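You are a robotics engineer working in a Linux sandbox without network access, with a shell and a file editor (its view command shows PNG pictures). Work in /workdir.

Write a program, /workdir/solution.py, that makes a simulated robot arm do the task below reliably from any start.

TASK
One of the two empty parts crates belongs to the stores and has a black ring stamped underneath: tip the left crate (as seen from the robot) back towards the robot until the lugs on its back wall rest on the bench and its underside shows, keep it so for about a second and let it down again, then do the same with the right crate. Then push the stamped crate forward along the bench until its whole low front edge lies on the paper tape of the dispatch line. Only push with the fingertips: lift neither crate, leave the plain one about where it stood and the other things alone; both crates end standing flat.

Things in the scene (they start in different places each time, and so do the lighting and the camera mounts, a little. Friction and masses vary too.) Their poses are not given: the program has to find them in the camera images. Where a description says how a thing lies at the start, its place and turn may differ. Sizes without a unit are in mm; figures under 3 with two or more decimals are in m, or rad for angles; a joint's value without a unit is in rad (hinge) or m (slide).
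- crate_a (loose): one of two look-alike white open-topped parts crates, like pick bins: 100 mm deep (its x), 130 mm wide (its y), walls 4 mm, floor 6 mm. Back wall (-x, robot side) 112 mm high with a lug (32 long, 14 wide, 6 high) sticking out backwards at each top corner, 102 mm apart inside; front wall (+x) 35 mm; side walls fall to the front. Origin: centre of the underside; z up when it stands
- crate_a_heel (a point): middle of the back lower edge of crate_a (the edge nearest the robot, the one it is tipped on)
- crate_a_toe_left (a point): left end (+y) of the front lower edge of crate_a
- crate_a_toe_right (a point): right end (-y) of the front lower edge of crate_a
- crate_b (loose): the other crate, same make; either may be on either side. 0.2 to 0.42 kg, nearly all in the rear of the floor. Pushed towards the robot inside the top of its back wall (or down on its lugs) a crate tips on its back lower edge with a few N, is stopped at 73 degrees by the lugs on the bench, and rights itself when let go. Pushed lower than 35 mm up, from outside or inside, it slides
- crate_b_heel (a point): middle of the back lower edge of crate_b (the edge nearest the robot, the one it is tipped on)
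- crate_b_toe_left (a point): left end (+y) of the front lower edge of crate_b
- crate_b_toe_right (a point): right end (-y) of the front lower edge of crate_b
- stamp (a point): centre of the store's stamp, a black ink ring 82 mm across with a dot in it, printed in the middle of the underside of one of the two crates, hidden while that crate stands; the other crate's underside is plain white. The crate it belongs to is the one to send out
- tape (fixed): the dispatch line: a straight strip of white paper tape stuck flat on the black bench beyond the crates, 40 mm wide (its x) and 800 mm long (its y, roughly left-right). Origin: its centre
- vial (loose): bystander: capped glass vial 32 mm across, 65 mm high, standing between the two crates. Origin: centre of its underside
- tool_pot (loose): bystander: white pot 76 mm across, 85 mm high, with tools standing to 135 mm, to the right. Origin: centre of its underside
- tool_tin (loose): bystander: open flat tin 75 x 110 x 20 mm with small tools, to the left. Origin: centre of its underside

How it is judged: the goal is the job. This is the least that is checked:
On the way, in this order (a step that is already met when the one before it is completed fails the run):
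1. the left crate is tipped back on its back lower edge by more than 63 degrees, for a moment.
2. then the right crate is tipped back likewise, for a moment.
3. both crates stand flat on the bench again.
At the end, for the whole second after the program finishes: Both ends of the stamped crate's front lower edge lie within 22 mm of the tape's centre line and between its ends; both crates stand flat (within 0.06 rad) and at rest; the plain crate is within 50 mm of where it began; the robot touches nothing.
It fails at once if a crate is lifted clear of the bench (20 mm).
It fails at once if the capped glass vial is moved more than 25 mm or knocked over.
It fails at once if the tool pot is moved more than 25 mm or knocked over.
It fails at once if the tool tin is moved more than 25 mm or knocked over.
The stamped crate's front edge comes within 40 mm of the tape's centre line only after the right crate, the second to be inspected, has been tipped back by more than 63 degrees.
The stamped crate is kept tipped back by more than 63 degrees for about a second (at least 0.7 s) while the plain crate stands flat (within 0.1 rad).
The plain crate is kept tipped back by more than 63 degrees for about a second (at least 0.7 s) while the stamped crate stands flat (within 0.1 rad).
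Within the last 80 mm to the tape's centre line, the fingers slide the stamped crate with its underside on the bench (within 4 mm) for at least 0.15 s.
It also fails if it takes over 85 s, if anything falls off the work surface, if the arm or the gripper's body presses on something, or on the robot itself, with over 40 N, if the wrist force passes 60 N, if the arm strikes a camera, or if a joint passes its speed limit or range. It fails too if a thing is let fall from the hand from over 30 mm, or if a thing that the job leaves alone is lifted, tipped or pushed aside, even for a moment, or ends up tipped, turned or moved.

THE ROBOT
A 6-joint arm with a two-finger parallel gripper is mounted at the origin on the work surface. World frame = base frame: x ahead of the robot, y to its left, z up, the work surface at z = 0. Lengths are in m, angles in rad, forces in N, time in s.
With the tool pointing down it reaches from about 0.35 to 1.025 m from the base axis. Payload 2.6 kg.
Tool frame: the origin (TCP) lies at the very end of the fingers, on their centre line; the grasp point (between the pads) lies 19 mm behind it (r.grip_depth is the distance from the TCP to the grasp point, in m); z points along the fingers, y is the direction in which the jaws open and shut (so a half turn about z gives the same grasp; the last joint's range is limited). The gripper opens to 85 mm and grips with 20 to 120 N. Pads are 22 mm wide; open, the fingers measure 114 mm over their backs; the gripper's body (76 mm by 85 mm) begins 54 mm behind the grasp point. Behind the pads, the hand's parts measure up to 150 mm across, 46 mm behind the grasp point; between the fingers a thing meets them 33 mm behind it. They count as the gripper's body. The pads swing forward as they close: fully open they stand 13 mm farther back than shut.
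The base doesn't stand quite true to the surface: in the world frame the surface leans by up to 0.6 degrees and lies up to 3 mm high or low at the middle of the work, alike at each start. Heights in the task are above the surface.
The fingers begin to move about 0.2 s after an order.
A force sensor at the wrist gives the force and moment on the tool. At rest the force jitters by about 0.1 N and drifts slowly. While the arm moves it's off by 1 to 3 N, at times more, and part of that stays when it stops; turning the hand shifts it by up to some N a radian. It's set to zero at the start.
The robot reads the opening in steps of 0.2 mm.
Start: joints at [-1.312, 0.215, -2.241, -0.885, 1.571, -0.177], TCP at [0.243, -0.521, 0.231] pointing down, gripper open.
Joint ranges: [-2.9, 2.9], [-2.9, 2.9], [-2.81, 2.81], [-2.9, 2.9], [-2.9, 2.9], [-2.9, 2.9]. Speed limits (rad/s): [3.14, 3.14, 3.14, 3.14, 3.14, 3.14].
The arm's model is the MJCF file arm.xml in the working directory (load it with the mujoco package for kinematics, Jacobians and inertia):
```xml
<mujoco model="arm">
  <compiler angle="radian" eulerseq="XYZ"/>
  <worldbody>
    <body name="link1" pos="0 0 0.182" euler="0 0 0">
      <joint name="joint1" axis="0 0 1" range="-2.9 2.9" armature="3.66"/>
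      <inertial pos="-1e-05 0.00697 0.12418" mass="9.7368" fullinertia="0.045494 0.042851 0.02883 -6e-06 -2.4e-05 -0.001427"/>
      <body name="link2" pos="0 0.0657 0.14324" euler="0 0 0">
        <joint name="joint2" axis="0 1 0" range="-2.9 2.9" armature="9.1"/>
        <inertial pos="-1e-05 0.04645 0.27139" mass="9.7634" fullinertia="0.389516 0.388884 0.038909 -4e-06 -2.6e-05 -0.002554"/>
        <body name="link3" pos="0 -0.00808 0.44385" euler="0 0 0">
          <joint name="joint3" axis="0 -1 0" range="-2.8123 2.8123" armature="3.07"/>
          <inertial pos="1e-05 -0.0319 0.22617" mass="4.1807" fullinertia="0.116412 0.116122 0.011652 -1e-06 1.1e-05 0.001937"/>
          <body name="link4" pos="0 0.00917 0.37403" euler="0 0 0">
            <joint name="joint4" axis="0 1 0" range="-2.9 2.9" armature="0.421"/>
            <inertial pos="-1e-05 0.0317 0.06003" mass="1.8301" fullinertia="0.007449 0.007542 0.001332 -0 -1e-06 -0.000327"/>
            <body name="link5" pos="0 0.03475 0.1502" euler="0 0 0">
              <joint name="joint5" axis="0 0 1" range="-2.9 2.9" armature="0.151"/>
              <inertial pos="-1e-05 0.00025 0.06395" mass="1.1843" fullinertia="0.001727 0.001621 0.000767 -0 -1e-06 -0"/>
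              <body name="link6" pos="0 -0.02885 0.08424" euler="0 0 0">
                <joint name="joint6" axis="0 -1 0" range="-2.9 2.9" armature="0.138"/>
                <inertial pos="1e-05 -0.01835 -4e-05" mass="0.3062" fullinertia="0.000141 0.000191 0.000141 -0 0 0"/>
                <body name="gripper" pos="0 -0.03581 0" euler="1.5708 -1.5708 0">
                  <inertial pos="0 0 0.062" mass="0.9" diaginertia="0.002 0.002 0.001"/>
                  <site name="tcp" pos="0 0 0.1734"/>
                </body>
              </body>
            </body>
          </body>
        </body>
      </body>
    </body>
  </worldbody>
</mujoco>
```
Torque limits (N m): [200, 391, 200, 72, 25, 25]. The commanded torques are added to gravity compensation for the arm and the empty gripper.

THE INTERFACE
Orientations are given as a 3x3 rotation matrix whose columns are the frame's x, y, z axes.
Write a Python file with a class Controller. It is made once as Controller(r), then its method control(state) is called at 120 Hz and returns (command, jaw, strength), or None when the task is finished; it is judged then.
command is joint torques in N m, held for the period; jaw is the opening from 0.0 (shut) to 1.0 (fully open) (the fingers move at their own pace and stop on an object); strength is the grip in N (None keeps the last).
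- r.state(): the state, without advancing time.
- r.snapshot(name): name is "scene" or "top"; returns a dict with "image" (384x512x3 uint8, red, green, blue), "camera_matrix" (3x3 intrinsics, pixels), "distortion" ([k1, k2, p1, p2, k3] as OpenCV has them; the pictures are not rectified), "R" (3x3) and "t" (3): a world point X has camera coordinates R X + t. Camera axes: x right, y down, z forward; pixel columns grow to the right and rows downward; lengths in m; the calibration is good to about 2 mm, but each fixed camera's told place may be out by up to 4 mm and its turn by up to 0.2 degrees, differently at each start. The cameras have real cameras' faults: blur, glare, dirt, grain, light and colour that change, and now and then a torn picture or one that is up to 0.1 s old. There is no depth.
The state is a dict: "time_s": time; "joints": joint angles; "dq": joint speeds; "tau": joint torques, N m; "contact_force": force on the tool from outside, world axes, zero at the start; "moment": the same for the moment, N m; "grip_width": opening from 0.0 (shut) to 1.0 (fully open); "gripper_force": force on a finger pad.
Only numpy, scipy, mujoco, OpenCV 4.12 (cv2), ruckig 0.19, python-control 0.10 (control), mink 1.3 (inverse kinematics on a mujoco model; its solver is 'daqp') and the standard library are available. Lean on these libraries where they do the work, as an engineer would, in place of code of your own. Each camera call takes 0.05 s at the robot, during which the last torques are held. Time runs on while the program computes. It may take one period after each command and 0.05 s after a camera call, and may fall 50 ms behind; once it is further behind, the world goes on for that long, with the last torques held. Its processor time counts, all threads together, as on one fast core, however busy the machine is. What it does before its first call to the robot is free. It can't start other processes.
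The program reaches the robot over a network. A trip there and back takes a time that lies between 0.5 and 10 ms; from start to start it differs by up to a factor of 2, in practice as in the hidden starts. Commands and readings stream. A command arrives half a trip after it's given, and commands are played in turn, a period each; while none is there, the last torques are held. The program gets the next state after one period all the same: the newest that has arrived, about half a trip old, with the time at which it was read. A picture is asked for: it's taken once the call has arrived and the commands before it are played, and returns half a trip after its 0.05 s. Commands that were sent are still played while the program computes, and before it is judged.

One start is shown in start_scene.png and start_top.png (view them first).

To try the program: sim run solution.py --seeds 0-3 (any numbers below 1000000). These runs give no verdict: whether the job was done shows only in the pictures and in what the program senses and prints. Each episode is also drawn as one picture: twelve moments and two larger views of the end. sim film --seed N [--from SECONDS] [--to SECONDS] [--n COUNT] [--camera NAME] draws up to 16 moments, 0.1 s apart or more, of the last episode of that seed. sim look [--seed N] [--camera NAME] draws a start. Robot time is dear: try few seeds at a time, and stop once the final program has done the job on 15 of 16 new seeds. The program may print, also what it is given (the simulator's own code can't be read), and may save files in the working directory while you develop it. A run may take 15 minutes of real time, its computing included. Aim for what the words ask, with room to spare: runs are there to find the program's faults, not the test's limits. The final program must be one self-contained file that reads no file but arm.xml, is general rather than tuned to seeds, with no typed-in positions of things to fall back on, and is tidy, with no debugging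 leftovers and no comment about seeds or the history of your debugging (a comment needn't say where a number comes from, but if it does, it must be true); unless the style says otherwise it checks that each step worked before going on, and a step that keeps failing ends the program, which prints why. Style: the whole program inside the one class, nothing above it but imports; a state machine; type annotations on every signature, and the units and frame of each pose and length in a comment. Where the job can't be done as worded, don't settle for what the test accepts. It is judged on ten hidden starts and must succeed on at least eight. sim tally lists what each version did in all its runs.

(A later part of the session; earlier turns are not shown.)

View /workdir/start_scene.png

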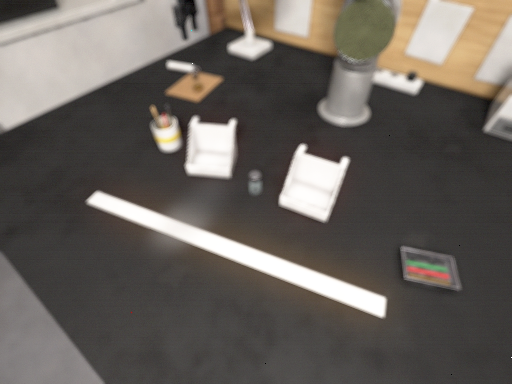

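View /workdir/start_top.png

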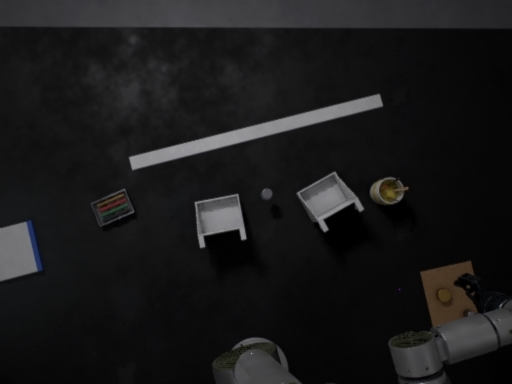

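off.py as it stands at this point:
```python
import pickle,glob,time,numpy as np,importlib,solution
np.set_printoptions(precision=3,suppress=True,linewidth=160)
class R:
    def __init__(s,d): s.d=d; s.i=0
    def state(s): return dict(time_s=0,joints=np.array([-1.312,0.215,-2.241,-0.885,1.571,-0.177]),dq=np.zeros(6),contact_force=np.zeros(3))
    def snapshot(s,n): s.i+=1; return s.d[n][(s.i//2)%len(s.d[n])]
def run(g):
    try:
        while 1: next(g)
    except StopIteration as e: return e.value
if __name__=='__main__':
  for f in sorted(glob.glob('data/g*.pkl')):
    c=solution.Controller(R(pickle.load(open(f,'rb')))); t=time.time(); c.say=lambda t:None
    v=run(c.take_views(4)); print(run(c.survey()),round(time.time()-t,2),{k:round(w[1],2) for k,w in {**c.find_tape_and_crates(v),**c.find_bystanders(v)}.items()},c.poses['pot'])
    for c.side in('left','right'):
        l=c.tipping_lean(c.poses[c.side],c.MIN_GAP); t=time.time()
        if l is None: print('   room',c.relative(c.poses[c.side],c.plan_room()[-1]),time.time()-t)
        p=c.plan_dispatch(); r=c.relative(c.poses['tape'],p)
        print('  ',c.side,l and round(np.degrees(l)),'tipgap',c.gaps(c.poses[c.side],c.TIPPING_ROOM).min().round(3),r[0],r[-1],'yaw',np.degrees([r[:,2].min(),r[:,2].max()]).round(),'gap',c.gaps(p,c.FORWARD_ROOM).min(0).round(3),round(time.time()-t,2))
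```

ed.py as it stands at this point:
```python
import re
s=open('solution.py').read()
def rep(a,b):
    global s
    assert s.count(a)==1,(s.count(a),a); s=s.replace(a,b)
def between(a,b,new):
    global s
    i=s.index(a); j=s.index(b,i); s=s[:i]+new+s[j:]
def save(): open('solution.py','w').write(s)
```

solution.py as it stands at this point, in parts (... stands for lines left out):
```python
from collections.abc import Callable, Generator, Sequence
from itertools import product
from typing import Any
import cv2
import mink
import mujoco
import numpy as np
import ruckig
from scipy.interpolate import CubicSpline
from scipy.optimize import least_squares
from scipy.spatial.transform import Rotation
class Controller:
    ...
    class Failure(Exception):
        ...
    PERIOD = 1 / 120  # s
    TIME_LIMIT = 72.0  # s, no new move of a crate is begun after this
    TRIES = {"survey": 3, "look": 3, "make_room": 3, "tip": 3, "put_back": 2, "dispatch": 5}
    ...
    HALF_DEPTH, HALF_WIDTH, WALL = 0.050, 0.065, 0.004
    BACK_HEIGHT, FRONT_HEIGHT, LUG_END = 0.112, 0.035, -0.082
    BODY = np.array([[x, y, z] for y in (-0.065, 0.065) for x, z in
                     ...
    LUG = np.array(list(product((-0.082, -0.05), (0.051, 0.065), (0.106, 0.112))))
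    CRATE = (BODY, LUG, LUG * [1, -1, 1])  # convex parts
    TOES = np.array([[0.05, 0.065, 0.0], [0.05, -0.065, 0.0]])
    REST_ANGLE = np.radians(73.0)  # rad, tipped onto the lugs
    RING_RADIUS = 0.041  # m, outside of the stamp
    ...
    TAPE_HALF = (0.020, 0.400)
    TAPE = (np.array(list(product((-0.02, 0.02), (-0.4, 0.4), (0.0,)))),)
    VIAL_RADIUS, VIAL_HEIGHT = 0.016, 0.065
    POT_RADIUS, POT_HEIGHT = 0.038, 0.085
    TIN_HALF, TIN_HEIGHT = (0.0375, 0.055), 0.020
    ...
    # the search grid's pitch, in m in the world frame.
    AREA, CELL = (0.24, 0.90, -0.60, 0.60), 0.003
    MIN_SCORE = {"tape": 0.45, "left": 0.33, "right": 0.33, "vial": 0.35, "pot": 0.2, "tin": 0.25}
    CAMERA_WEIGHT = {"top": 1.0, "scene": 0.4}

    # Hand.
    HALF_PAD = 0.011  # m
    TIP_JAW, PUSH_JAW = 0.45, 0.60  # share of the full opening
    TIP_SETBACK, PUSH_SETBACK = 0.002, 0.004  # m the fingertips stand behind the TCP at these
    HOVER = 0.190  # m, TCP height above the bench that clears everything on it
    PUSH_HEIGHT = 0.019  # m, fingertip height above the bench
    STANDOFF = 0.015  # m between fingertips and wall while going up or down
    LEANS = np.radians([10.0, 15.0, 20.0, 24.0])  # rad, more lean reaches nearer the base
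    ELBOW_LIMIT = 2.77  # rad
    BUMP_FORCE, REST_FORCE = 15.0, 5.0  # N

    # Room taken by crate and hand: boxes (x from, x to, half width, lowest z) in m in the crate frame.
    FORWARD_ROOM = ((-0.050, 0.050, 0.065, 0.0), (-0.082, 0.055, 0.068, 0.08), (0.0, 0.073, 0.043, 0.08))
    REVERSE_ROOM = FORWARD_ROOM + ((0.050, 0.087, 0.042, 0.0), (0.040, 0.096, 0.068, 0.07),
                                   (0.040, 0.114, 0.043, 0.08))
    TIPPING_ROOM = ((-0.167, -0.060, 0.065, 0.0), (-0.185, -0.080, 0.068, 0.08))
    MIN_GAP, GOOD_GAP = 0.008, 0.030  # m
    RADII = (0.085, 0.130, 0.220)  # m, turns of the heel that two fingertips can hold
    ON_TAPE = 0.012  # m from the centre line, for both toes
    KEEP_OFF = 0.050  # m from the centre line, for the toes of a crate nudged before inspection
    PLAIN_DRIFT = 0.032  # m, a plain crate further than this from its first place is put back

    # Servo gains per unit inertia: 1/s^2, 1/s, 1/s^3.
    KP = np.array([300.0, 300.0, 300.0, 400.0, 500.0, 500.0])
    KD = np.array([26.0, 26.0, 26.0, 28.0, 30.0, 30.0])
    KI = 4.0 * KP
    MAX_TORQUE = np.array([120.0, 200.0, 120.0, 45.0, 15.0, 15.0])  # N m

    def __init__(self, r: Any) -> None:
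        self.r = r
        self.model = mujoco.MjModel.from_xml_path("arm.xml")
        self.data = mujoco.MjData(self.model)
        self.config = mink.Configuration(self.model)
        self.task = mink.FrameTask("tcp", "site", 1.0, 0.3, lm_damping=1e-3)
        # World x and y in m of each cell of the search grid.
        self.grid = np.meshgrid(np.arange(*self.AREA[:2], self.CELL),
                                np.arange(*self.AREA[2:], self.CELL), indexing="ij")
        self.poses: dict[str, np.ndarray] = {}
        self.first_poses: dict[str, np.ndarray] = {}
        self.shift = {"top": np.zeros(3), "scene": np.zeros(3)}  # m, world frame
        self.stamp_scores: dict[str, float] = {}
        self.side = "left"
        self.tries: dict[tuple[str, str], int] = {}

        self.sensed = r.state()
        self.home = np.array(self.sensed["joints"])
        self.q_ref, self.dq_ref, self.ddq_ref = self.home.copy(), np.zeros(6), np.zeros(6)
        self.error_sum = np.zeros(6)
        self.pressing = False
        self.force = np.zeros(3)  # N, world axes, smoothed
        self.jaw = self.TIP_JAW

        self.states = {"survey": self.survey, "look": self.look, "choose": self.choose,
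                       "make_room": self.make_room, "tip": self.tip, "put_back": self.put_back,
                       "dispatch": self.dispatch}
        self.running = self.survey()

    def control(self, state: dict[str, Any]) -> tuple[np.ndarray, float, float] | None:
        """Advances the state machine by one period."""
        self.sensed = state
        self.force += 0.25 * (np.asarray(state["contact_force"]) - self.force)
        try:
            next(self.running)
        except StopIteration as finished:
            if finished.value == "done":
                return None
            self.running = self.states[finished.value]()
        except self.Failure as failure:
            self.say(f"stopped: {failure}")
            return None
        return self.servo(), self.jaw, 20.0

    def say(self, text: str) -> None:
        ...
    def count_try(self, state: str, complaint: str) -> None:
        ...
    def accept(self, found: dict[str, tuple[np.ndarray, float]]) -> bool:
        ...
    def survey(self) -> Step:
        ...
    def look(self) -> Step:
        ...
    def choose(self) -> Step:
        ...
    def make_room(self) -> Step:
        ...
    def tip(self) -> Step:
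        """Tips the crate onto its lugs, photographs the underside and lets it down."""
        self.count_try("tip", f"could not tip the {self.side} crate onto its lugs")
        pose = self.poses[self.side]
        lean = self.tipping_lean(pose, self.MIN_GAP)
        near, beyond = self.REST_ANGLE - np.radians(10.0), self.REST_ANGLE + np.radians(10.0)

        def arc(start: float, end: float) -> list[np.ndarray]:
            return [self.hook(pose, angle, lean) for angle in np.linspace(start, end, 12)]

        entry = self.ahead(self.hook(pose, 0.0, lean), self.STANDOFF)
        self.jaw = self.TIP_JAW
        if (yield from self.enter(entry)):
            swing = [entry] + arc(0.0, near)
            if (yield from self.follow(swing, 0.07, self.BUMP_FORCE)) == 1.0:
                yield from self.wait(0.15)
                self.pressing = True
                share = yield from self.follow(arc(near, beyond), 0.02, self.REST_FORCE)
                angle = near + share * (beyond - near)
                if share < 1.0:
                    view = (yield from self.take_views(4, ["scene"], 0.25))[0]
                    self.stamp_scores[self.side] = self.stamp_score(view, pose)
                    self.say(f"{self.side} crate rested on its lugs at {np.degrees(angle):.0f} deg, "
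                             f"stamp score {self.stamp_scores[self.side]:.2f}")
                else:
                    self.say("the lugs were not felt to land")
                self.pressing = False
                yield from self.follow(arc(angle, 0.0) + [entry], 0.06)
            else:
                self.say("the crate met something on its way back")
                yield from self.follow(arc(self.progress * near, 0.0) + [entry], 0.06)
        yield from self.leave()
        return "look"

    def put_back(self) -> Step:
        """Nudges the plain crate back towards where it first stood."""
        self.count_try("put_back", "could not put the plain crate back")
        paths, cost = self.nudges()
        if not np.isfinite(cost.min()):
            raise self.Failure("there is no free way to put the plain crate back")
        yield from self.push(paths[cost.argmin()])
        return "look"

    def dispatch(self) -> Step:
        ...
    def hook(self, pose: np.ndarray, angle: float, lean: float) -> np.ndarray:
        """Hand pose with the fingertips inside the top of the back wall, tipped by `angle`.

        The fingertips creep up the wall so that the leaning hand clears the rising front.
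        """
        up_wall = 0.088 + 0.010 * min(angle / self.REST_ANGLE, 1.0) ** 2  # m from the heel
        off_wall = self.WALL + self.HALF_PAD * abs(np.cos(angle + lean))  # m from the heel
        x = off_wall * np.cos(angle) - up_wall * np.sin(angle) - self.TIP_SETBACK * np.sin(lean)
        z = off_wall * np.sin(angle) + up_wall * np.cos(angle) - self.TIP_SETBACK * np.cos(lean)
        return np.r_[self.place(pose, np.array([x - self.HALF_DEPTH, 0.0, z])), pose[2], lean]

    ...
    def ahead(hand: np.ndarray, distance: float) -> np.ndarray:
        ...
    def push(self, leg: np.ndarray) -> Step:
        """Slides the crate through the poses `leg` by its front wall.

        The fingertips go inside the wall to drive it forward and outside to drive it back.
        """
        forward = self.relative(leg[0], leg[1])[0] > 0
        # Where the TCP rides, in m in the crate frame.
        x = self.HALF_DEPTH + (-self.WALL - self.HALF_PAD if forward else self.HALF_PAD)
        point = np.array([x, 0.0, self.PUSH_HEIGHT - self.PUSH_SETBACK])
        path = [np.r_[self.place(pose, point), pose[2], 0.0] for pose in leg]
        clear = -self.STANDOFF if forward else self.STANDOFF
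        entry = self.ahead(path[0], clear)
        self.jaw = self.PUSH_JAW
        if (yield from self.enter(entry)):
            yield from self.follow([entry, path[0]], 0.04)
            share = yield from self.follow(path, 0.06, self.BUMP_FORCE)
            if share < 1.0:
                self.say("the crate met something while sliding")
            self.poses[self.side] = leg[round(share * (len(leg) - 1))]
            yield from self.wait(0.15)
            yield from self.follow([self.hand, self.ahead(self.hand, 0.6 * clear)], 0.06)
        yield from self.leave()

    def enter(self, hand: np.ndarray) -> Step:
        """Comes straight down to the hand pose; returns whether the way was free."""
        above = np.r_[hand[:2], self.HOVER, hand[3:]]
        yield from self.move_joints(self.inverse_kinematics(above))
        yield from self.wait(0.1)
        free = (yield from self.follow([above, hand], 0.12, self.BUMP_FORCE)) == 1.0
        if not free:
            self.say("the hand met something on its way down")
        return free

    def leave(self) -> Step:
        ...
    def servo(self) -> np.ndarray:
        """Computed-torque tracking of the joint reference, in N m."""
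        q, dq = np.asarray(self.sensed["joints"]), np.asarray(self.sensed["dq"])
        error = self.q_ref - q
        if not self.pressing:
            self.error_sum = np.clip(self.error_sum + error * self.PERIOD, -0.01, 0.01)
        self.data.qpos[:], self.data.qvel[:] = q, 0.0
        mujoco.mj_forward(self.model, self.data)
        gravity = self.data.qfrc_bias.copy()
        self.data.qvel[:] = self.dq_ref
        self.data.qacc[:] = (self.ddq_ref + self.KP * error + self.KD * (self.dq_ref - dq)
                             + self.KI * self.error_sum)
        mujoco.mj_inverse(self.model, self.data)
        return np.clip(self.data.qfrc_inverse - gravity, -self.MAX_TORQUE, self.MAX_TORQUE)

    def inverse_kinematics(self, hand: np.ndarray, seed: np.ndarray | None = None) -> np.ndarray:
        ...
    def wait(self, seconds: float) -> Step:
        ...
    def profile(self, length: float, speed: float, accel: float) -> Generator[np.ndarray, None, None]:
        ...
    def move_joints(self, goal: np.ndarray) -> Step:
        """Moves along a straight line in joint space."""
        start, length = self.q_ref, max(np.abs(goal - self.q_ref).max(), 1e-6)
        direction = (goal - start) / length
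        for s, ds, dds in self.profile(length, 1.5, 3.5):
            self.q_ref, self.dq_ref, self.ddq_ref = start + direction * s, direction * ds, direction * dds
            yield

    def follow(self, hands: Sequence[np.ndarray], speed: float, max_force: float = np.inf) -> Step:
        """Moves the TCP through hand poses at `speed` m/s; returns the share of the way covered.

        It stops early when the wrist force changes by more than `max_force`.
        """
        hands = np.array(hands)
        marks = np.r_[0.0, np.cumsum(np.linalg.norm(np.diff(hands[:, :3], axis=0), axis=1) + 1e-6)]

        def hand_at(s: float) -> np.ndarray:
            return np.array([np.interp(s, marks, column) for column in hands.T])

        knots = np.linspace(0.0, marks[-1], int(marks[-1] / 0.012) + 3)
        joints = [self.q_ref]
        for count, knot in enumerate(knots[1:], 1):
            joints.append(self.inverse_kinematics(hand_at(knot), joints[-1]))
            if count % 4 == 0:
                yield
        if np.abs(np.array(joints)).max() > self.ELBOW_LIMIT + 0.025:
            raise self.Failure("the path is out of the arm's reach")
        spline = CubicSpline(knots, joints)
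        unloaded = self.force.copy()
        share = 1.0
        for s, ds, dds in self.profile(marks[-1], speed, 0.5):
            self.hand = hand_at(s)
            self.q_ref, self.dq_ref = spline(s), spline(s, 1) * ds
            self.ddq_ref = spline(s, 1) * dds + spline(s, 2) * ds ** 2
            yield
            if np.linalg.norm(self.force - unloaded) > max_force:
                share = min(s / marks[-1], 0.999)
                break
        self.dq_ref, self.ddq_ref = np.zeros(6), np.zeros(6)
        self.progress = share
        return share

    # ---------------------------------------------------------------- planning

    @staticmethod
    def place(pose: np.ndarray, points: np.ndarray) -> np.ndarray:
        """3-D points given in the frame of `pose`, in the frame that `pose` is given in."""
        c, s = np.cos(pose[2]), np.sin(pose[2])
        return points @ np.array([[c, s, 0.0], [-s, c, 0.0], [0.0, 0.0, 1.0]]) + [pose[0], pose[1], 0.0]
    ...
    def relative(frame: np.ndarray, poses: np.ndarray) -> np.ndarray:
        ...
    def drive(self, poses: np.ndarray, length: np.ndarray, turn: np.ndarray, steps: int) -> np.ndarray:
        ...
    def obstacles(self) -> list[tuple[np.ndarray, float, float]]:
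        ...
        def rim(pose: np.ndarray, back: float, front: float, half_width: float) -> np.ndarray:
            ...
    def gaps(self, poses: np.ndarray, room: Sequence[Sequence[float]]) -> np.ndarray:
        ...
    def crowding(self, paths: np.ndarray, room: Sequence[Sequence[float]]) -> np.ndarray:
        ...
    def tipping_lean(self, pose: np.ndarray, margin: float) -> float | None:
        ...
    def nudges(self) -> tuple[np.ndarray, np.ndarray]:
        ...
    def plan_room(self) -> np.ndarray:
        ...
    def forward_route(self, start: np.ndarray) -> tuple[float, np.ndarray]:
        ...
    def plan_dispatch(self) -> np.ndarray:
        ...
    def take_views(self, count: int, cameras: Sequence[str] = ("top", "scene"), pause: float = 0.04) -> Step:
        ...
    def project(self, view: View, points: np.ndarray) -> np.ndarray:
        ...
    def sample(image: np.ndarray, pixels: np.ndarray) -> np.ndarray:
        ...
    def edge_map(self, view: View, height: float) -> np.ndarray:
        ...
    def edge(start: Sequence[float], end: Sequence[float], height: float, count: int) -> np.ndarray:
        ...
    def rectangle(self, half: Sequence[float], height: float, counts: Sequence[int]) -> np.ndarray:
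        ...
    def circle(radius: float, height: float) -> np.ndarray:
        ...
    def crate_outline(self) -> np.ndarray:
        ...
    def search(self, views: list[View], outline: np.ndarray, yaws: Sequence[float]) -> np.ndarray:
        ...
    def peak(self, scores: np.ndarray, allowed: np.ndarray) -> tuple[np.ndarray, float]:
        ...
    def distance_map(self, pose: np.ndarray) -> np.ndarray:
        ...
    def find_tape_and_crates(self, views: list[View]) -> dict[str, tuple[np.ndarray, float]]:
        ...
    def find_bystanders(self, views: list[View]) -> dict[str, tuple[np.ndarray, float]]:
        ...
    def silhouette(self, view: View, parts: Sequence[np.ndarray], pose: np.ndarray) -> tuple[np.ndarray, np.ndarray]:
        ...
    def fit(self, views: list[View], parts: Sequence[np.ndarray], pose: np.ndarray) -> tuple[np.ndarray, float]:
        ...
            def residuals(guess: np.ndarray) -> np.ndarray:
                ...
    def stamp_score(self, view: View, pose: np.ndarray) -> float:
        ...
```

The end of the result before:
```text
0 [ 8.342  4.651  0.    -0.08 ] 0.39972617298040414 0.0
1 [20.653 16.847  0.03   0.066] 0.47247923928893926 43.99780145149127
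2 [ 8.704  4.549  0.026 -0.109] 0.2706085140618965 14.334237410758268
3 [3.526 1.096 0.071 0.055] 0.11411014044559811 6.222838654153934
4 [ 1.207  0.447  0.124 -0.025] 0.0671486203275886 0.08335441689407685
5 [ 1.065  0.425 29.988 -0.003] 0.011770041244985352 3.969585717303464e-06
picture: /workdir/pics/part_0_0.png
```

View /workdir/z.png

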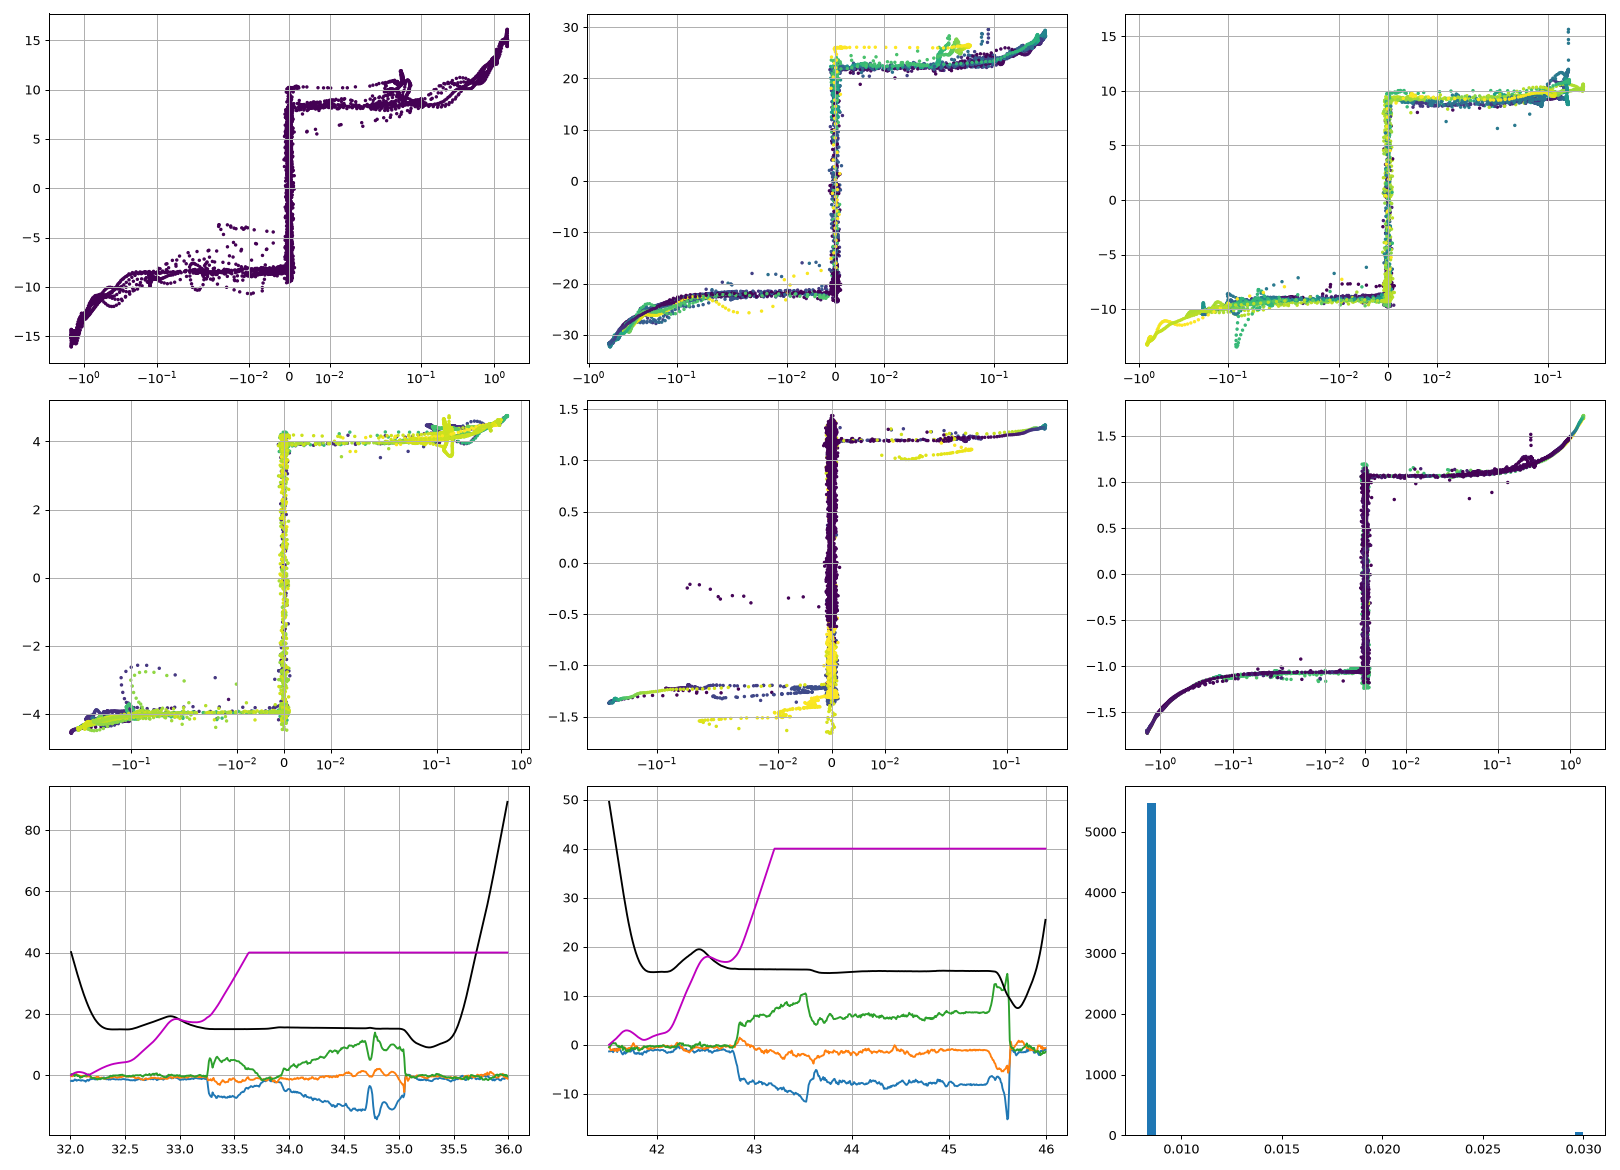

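```bash
cd /workdir; cat > fin.py <<'E'
import pickle,sys,numpy as np,mujoco,cv2,solution
from off import R,run
d=pickle.load(open(f'data/r_{sys.argv[1]}.pkl','rb')); L=d['log']
sh=d['shots']; groups=[[sh[0]]]
for a,b in zip(sh,sh[1:]):
    if b[0]-a[0]>1: groups.append([])
    groups[-1].append(b)
side=max(('left','right'),key=lambda s:np.linalg.norm(d['poses'][s]-d['first'][s]))
g=groups[-1]; c=solution.Controller(R({n:[s[2] for s in g if s[1]==n] for n in('top','scene')})); c.shift=d['stamps'][0][3]; print(c.shift)
V=run(c.take_views(3)); ims=[]; p=d['poses'][side]
print('joint',c.relative(d['poses']['tape'],p))
for v in V:
    f,q=c.fit([v],c.CRATE,p); print(v['name'],c.relative(d['poses']['tape'],f),q)
    u0=c.project(v,np.r_[p[:2],.04]).astype(int)-[60,60]
    im=cv2.resize((v['grey'][u0[1]:u0[1]+120,u0[0]:u0[0]+120]*200+30).clip(0,255).astype('uint8'),None,fx=7,fy=7,interpolation=cv2.INTER_CUBIC); im=cv2.cvtColor(im,8)
    for parts,pp in((c.CRATE,p),(c.TAPE,d['poses']['tape'])):
        for u in c.project(v,c.place(pp,c.silhouette(v,parts,pp)[0])): cv2.circle(im,tuple(((u-u0)*7+3).round().astype(int)),2,(0,0,255),-1)
    ims.append(im)
cv2.imwrite('z.png',np.hstack(ims))
m=c.model;D=c.data
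def fk(q): D.qpos[:]=q; mujoco.mj_kinematics(m,D); return D.site_xpos[0].copy()
for r in L[(L[:,0]>L[-1,0]-float(sys.argv[2]))][::12]:
    P=fk(r[1:7]); 
    if P[2]<.05: print('%.2f'%r[0],(c.relative(d['poses']['tape'],P)[:2]*1e3).round(1),(P[2]*1e3).round(1),r[31:34].round(1),r[34].round(2))
E
python fin.py 544_157 8
```

View /workdir/z.png

View /workdir/pics/part_0_0.png

```text
{'top': array([-0.005, -0.003,  0.   ]), 'scene': array([ 0.005,  0.003, -0.   ])}
joint [-0.061 -0.185  0.006]
top [-0.06  -0.185  0.003] 0.6415094339622641
scene [-0.061 -0.184  0.006] 0.8904109589041096
41.59 [-157.8 -178.9] 39.0 [-1.5 -1.3 -0.2] 0.6
41.69 [-159.1 -178.3] 26.6 [-1.6 -0.9 -1.4] 0.6
41.79 [-158.4 -179.6] 18.3 [-1.9 -0.3 -0.6] 0.6
41.89 [-156.9 -180.9] 15.1 [-1.6 -0.4 -0.5] 0.6
41.99 [-155.9 -181.7] 14.8 [-1.1 -0.4 -0.3] 0.6
42.09 [-155.4 -182. ] 14.9 [-1.5 -0.3 -0.5] 0.6
42.19 [-153.1 -183.9] 15.8 [-0.8 -0.1 -0.5] 0.6
42.29 [-149.2 -187. ] 17.6 [-0.9 -1.  -0.1] 0.6
42.39 [-144.  -187.4] 19.1 [-1.5 -0.6  0. ] 0.6
42.49 [-139.7 -185.5] 18.9 [-1.3 -0.7  0. ] 0.6
42.59 [-139.5 -183.6] 17.0 [-1.2 -0.5 -0.3] 0.6
42.69 [-139.9 -182.5] 15.9 [-1.  -0.1 -0.1] 0.6
42.79 [-139.1 -182.5] 15.5 [-1.8 -0.2 -0.2] 0.6
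42.89 [-135.8 -184.3] 15.4 [-6.9  0.8  3.9] 0.6
42.99 [-130.2 -185.6] 15.4 [-7.4 -0.3  5.4] 0.6
43.09 [-124.2 -185.9] 15.4 [-7.8 -1.5  6.2] 0.6
43.19 [-118.  -185.9] 15.4 [-8.3 -1.4  6.9] 0.6
43.29 [-111.9 -185.9] 15.4 [-9.  -2.9  7.8] 0.6
43.39 [-105.9 -185.9] 15.3 [-9.7 -1.6  8.1] 0.6
43.49 [-100.  -185.9] 15.3 [-11.1  -1.9  10.1] 0.6
43.59 [ -93.9 -185.8] 15.2 [-7.1 -3.1  5.1] 0.6
43.69 [ -87.9 -185.3] 14.7 [-7.1 -2.3  5.3] 0.6
43.79 [ -81.9 -185. ] 14.6 [-7.8 -1.6  5.9] 0.6
43.89 [ -76.  -185.1] 14.7 [-7.7 -1.3  5.5] 0.6
43.99 [ -70.  -185.2] 14.9 [-8.  -2.1  6.1] 0.6
44.09 [ -63.9 -185.3] 15.0 [-7.9 -1.3  5.6] 0.6
44.19 [ -57.9 -185.4] 15.0 [-7.2 -1.3  5.9] 0.6
44.29 [ -51.9 -185.4] 15.0 [-7.9 -1.2  5.9] 0.6
44.39 [ -45.9 -185.5] 15.0 [-8.8 -1.5  5.6] 0.6
44.49 [ -39.9 -185.4] 15.0 [-7.6 -1.3  5.7] 0.6
44.59 [ -33.9 -185.4] 15.0 [-7.2 -2.   6.5] 0.6
44.69 [ -27.9 -185.4] 15.0 [-7.6 -1.8  5.6] 0.6
44.79 [ -21.9 -185.4] 15.0 [-7.8 -1.8  5.3] 0.6
44.89 [ -16.7 -185.3] 15.1 [-7.1 -1.4  6.4] 0.6
44.99 [ -15.  -185.4] 15.1 [-8.1 -1.1  6.6] 0.6
45.09 [ -14.9 -185.4] 15.1 [-8.4 -1.2  6.6] 0.6
45.19 [ -14.8 -185.4] 15.0 [-8.1 -1.3  6.6] 0.6
45.29 [ -14.8 -185.4] 15.1 [-8.2 -1.   6.6] 0.6
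45.39 [ -14.8 -185.4] 15.0 [-7.9 -1.2  6.5] 0.6
45.49 [ -16.4 -185.1] 14.7 [-6.5 -4.8 11.8] 0.6
45.59 [ -21.7 -183.3] 10.5 [-13.7  -4.4  13.8] 0.6
45.69 [ -24.4 -180.4] 7.6 [-2.2  0.  -1.1] 0.6
45.79 [ -24.9 -181.2] 9.8 [-1.5 -0.4 -0.1] 0.6
45.89 [ -24.7 -183.5] 15.0 [-1.4 -1.3 -1.6] 0.6
45.99 [ -22.9 -184.9] 25.5 [-1.  -0.7 -1.4] 0.6
46.09 [ -19.9 -187.3] 42.0 [-1.6 -1.2 -1. ] 0.6
```

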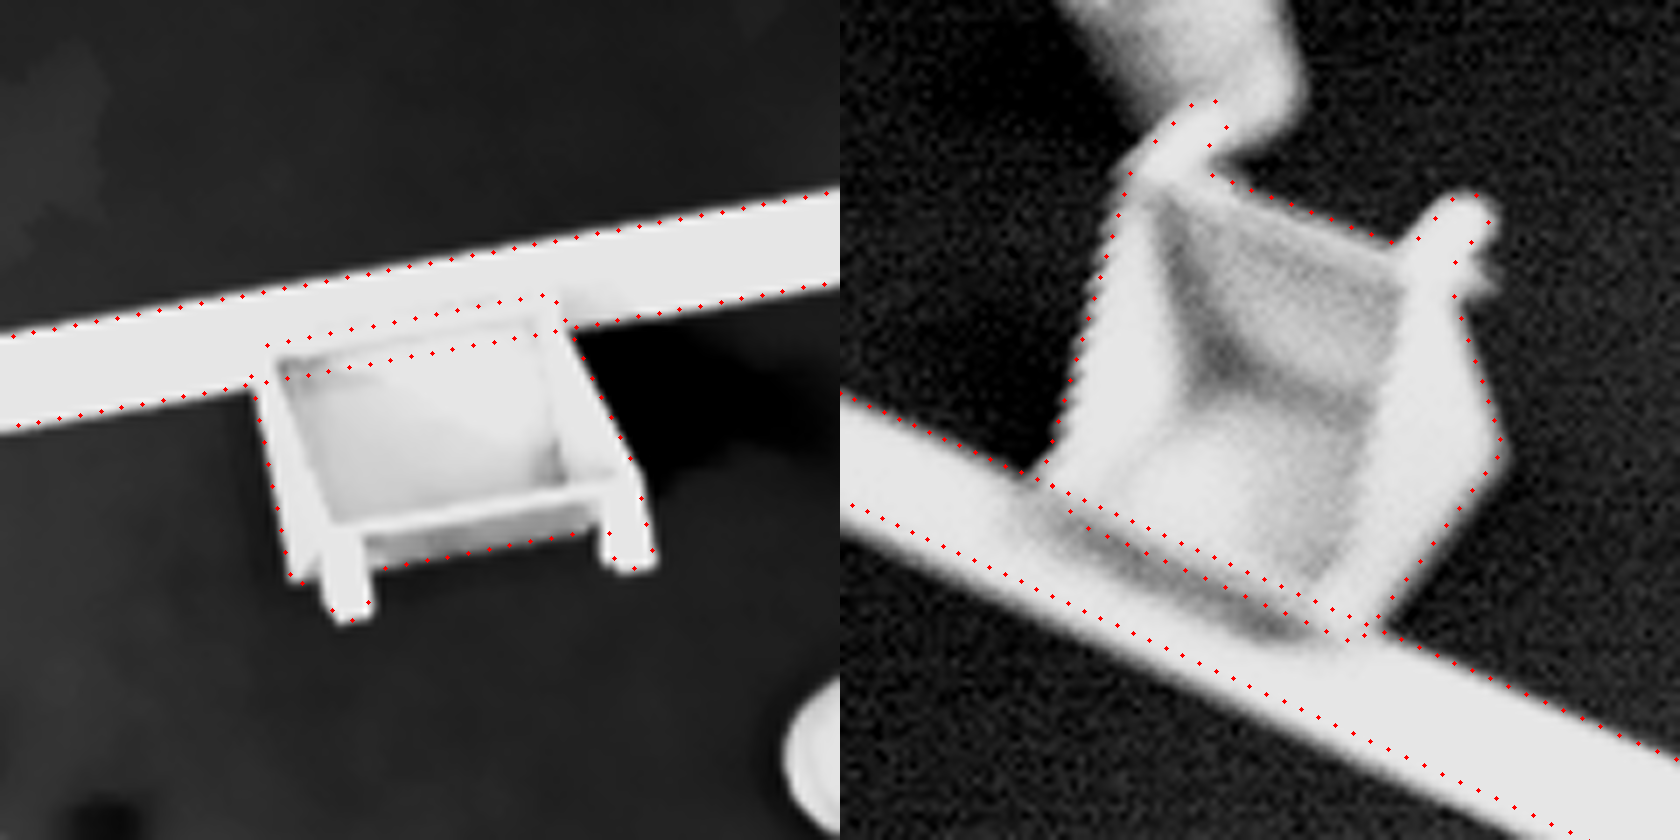

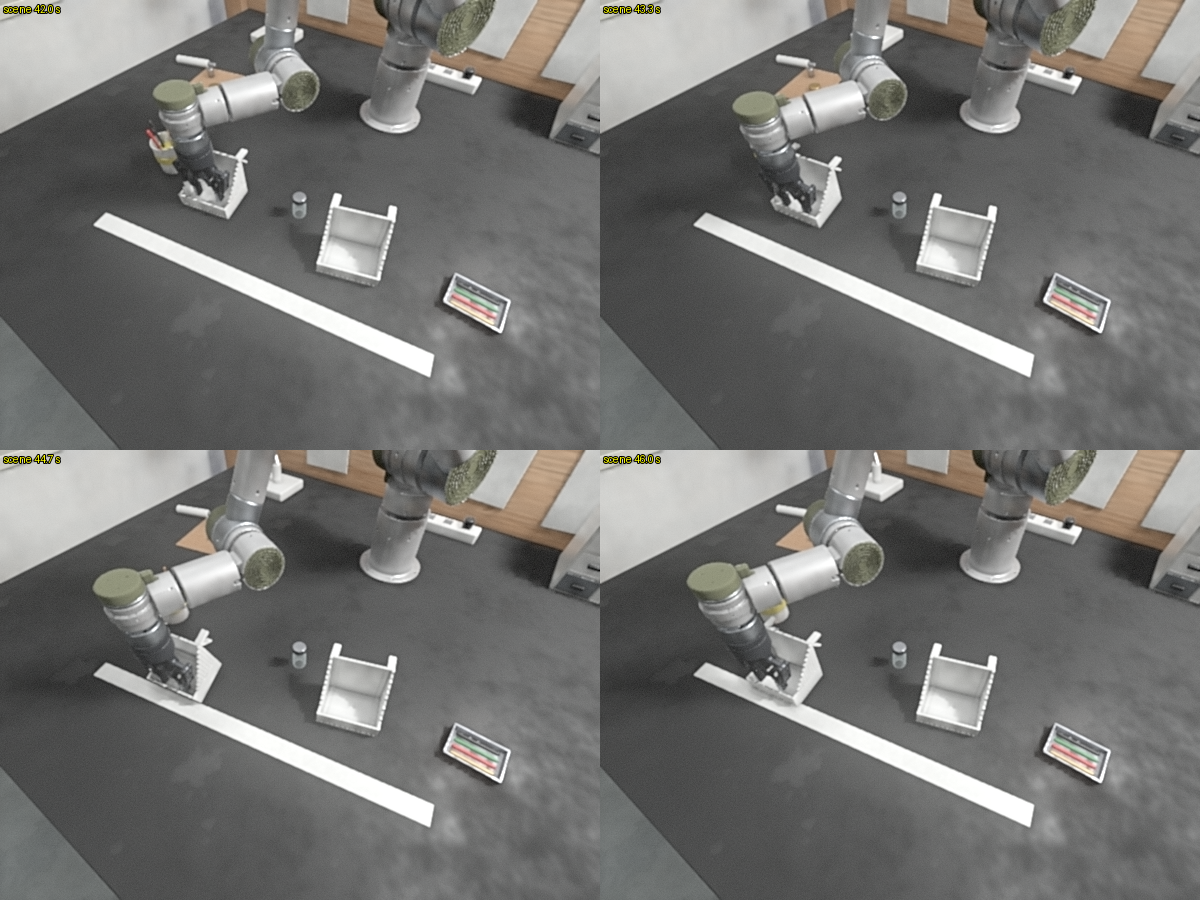

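```bash
cd /workdir; cat > e2.py <<'E'
from ed import *
between('    TIP_JAW, PUSH_JAW','    HOVER','''    JAW = 0.47  # share of the full opening
    SETBACK = 0.002  # m that the fingertips stand behind the TCP at that opening
''')
rep('''    PUSH_HEIGHT = 0.019  # m, fingertip height above the bench
''','''    PUSH_HEIGHT = 0.016  # m, fingertip height above the bench
    PUSH_LEAN = np.radians(4.0)  # rad, away from the wall, so that only the very tips touch it
    # Fingers that drag a wall downwards wedge the crate and pitch it onto its toes, so while
    # pushing the hand rises at GIVE m/s for each N over PRESS, within RISE (m).
    GIVE, PRESS, RISE = 0.0007, 0.3, (-0.002, 0.006)
''')
rep('''    MAX_TORQUE =''','''    DRY_FRICTION = np.array([8.3, 21.8, 9.0, 3.9, 1.2, 1.06])  # N m, measured
    VISCOUS_FRICTION = np.array([4.6, 16.0, 4.5, 1.1, 0.45, 0.42])  # N m s, measured
    LAG = 0.012  # s from a command to its effect
    MAX_TORQUE =''')
rep('''        self.pressing = False
        self.force''','''        self.hand = np.zeros(5)  # hand pose last commanded by follow()
        self.force''')
rep('''        self.jaw = self.TIP_JAW

''','''
''')
rep('self.servo(), self.jaw, 20.0','self.servo(), self.JAW, 20.0')
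between('        near, beyond =','    def put_back','''        near, beyond = self.REST_ANGLE - np.radians(8.0), self.REST_ANGLE + np.radians(10.0)

        def arc(start: float, end: float) -> list[np.ndarray]:
            return [self.hook(pose, angle, lean) for angle in np.linspace(start, end, 24)]

        entry = self.ahead(self.hook(pose, 0.0, lean), self.STANDOFF)
        if (yield from self.enter(entry)):
            share = yield from self.follow([entry] + arc(0.0, near), 0.08, self.BUMP_FORCE)
            angle = share * near
            if share < 1.0:
                self.say("the crate met something on its way back")
            else:
                yield from self.wait(0.1)
                share = yield from self.follow(arc(near, beyond), 0.018, self.REST_FORCE)
                angle = near + share * (beyond - near)
                if share == 1.0:
                    self.say("the lugs were not felt to land")
                else:
                    view = (yield from self.take_views(4, ["scene"], 0.2))[0]
                    self.stamp_scores[self.side] = self.stamp_score(view, pose)
                    self.say(f"{self.side} crate rested on its lugs at {np.degrees(angle):.0f} deg, "
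                             f"stamp score {self.stamp_scores[self.side]:.2f}")
            yield from self.follow(arc(angle, 0.0) + [entry], 0.07)
        yield from self.leave()
        return "look"

''')
import ed
ed.s=ed.s.replace('TIP_SETBACK','SETBACK')
between('        forward = self.relative(leg','    def enter','''        way = np.sign(self.relative(leg[0], leg[1])[0])
        wall = self.HALF_DEPTH - (self.WALL if way > 0 else 0.0)  # m, crate frame
        tcp = np.array([wall - way * self.HALF_PAD, 0.0, self.PUSH_HEIGHT - self.SETBACK])  # m, crate frame
        path = [np.r_[self.place(pose, tcp), pose[2], -way * self.PUSH_LEAN] for pose in leg]
        entry = self.ahead(path[0], -way * self.STANDOFF)
        if (yield from self.enter(entry)):
            if (yield from self.follow([entry] + path, 0.05, self.BUMP_FORCE, give=True)) < 1.0:
                self.say("the crate met something while sliding")
            self.poses[self.side] = self.ahead(self.hand, -tcp[0])[[0, 1, 3]]
            yield from self.wait(0.1)
            yield from self.follow([self.hand, self.ahead(self.hand, -way * 0.6 * self.STANDOFF)], 0.06)
        yield from self.leave()

''')
rep('''        yield from self.wait(0.1)
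        free = (yield from self.follow([above, hand], 0.12,''','''        yield from self.wait(0.1)
        free = (yield from self.follow([above, hand], 0.14,''')
rep('''        if not self.pressing:
''','''        if self.dq_ref.any():
''')
rep('''        return np.clip(self.data.qfrc_inverse - gravity, -self.MAX_TORQUE, self.MAX_TORQUE)
''','''        speed = self.dq_ref + self.LAG * self.ddq_ref
        friction = self.DRY_FRICTION * np.tanh(speed / 0.002) + self.VISCOUS_FRICTION * speed
        return np.clip(self.data.qfrc_inverse - gravity + friction, -self.MAX_TORQUE, self.MAX_TORQUE)

    def upward(self) -> np.ndarray:
        """Joint motion in rad per m that raises the hand without turning it."""
        jacobian = np.zeros((6, 6))
        mujoco.mj_jacSite(self.model, self.data, jacobian[:3], jacobian[3:], self.model.site("tcp").id)
        return np.linalg.solve(jacobian, np.eye(6)[2])
''')
rep('''direction * ds, direction * dds
            yield
''','''direction * ds, direction * dds
            yield
        self.dq_ref, self.ddq_ref = np.zeros(6), np.zeros(6)
''')
rep('max_force: float = np.inf) -> Step:','max_force: float = np.inf,\n               give: bool = False) -> Step:')
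rep('''changes by more than `max_force`.
''','''changes by more than `max_force`. With `give`,
        the hand's height yields to the vertical force.
''')
between('        share = 1.0\n        for s, ds','    # ---------------------------------------------------------------- planning','''        share, rise = 1.0, 0.0
        for s, ds, dds in self.profile(marks[-1], speed, 0.6):
            load = self.force - unloaded
            if np.linalg.norm(load) > max_force:
                share = min(s / marks[-1], 0.999)
                break
            self.q_ref, self.dq_ref = spline(s), spline(s, 1) * ds
            self.ddq_ref = spline(s, 1) * dds + spline(s, 2) * ds ** 2
            if give:
                step = np.clip(rise + self.GIVE * (load[2] - self.PRESS) * self.PERIOD, *self.RISE) - rise
                rise, up = rise + step, self.upward()
                self.q_ref, self.dq_ref = self.q_ref + up * rise, self.dq_ref + up * step / self.PERIOD
            self.hand = hand_at(s) + [0.0, 0.0, rise, 0.0, 0.0]
            yield
        self.dq_ref, self.ddq_ref = np.zeros(6), np.zeros(6)
        return share

''')
rep('''((0.050, 0.087, 0.042, 0.0), (0.040, 0.096, 0.068, 0.07),
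                                   (0.040, 0.114, 0.043, 0.08))''','''((0.050, 0.089, 0.038, 0.0), (0.040, 0.103, 0.068, 0.07),
                                   (0.040, 0.121, 0.043, 0.08))''')
rep('(0.0, 0.073, 0.043, 0.08)','(0.0, 0.068, 0.043, 0.08)')
save()
E
python e2.py; cat solution.py devtail.py > dev.py; time sim run dev.py --seeds 1,3 || true
cat > st.py <<'E'
import pickle,glob,numpy as np,cv2,solution
from off import R
c=solution.Controller(R(None)); ims=[]
for f in sorted(glob.glob('data/r_*.pkl')):
    d=pickle.load(open(f,'rb'))
    for side,v,p,sh in d['stamps']:
        c.shift=sh; cs,sn=np.cos(c.REST_ANGLE),np.sin(c.REST_ANGLE)
        P=lambda u,w:c.project(v,c.place(p,np.stack([(u+.05)*cs-.05,w,(u+.05)*sn],-1)))
        u0=P(np.array(0.),np.array(0.)).astype(int)-[40,35]
        im=cv2.cvtColor(cv2.resize((v['grey'][u0[1]:u0[1]+64,u0[0]:u0[0]+80]*200+30).clip(0,255).astype('uint8'),None,fx=4,fy=4,interpolation=cv2.INTER_CUBIC),8)
        a=np.linspace(0,6.28,12)
        for u in np.vstack([P(np.array([-.05,-.05,.05,.05]),np.array([-.065,.065,-.065,.065])),P(.041*np.cos(a),.041*np.sin(a))]): cv2.circle(im,tuple(((u-u0)*4+1.5).round().astype(int)),1,(0,0,255),-1)
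        cv2.putText(im,f'{f[7:-4]} {side} {c.stamp_score(v,p):.2f}',(2,14),0,.5,(0,255,255)); ims.append(im)
while len(ims)%6: ims.append(ims[0]*0)
cv2.imwrite('z2.png',np.vstack([np.hstack(ims[i:i+6]) for i in range(0,len(ims),6)]))
E
python st.py
```

View /workdir/z2.png

```text
seed 1: ran (41.02 s, 1.25 s of it while the program computed)
  peaks (forces smoothed over 0.04 s; joint_speed as a share of its limit): {'wrist_N': 9.98, 'joint_speed': 0.48}
  printed:
    [  1.3 s] found tape [0.714 0.024 0.312], right [ 0.551 -0.135  0.731], left [0.614 0.06  0.4  ], vial [ 0.681 -0.045  0.   ], pot [ 0.519 -0.381  0.   ], tin [0.516 0.354 0.35 ]
    [  8.9 s] left crate rested on its lugs at 75 deg, stamp score 0.01
    [ 14.6 s] left crate stands flat, (-1, 0) mm and 0.4 deg from where it was expected
    [ 21.6 s] right crate rested on its lugs at 76 deg, stamp score 0.24
    [ 27.1 s] right crate stands flat, (-1, 0) mm and 0.4 deg from where it was expected
    [ 39.5 s] right crate stands flat, (-3, 2) mm and 1.9 deg from where it was expected
    [ 39.7 s] done: the right crate's toes are [-5. -1.] mm from the tape's centre line
    saved 614_60
seed 3: ran (79.93 s, 1.98 s of it while the program computed)
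  peaks (forces smoothed over 0.04 s; joint_speed as a share of its limit): {'wrist_N': 9.17, 'joint_speed': 0.48}
  printed:
    [  1.3 s] found tape [ 0.699 -0.01   0.257], right [ 0.585 -0.235  0.327], left [0.542 0.274 0.656], vial [ 0.579 -0.012  0.   ], pot [ 0.504 -0.36   0.   ], tin [0.474 0.444 0.05 ]
    [  8.8 s] left crate rested on its lugs at 74 deg, stamp score -0.06
    [ 14.7 s] left crate stands flat, (-1, -0) mm and -0.1 deg from where it was expected
    [ 23.3 s] right crate stands flat, (1, 1) mm and 0.1 deg from where it was expected
    [ 30.2 s] right crate rested on its lugs at 76 deg, stamp score 0.07
    [ 35.6 s] right crate stands flat, (-1, 0) mm and 0.2 deg from where it was expected
    [ 45.9 s] right crate stands flat, (9, 4) mm and 5.6 deg from where it was expected
    [ 54.3 s] right crate stands flat, (0, -10) mm and -1.4 deg from where it was expected
    [ 62.2 s] right crate stands flat, (9, 7) mm and 5.9 deg from where it was expected
    [ 70.5 s] right crate stands flat, (4, -9) mm and -0.7 deg from where it was expected
    [ 78.5 s] right crate stands flat, (8, 3) mm and 5.7 deg from where it was expected
    [ 78.6 s] stopped: no time left for 'dispatch' on the right crate
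    saved 542_274
seed 1 drawn, picture: /workdir/pics/film_15_1.png
seed 3 drawn, picture: /workdir/pics/film_15_3.png
2 run

real	2m7.079s
user	0m0.049s
sys	0m0.020s
```

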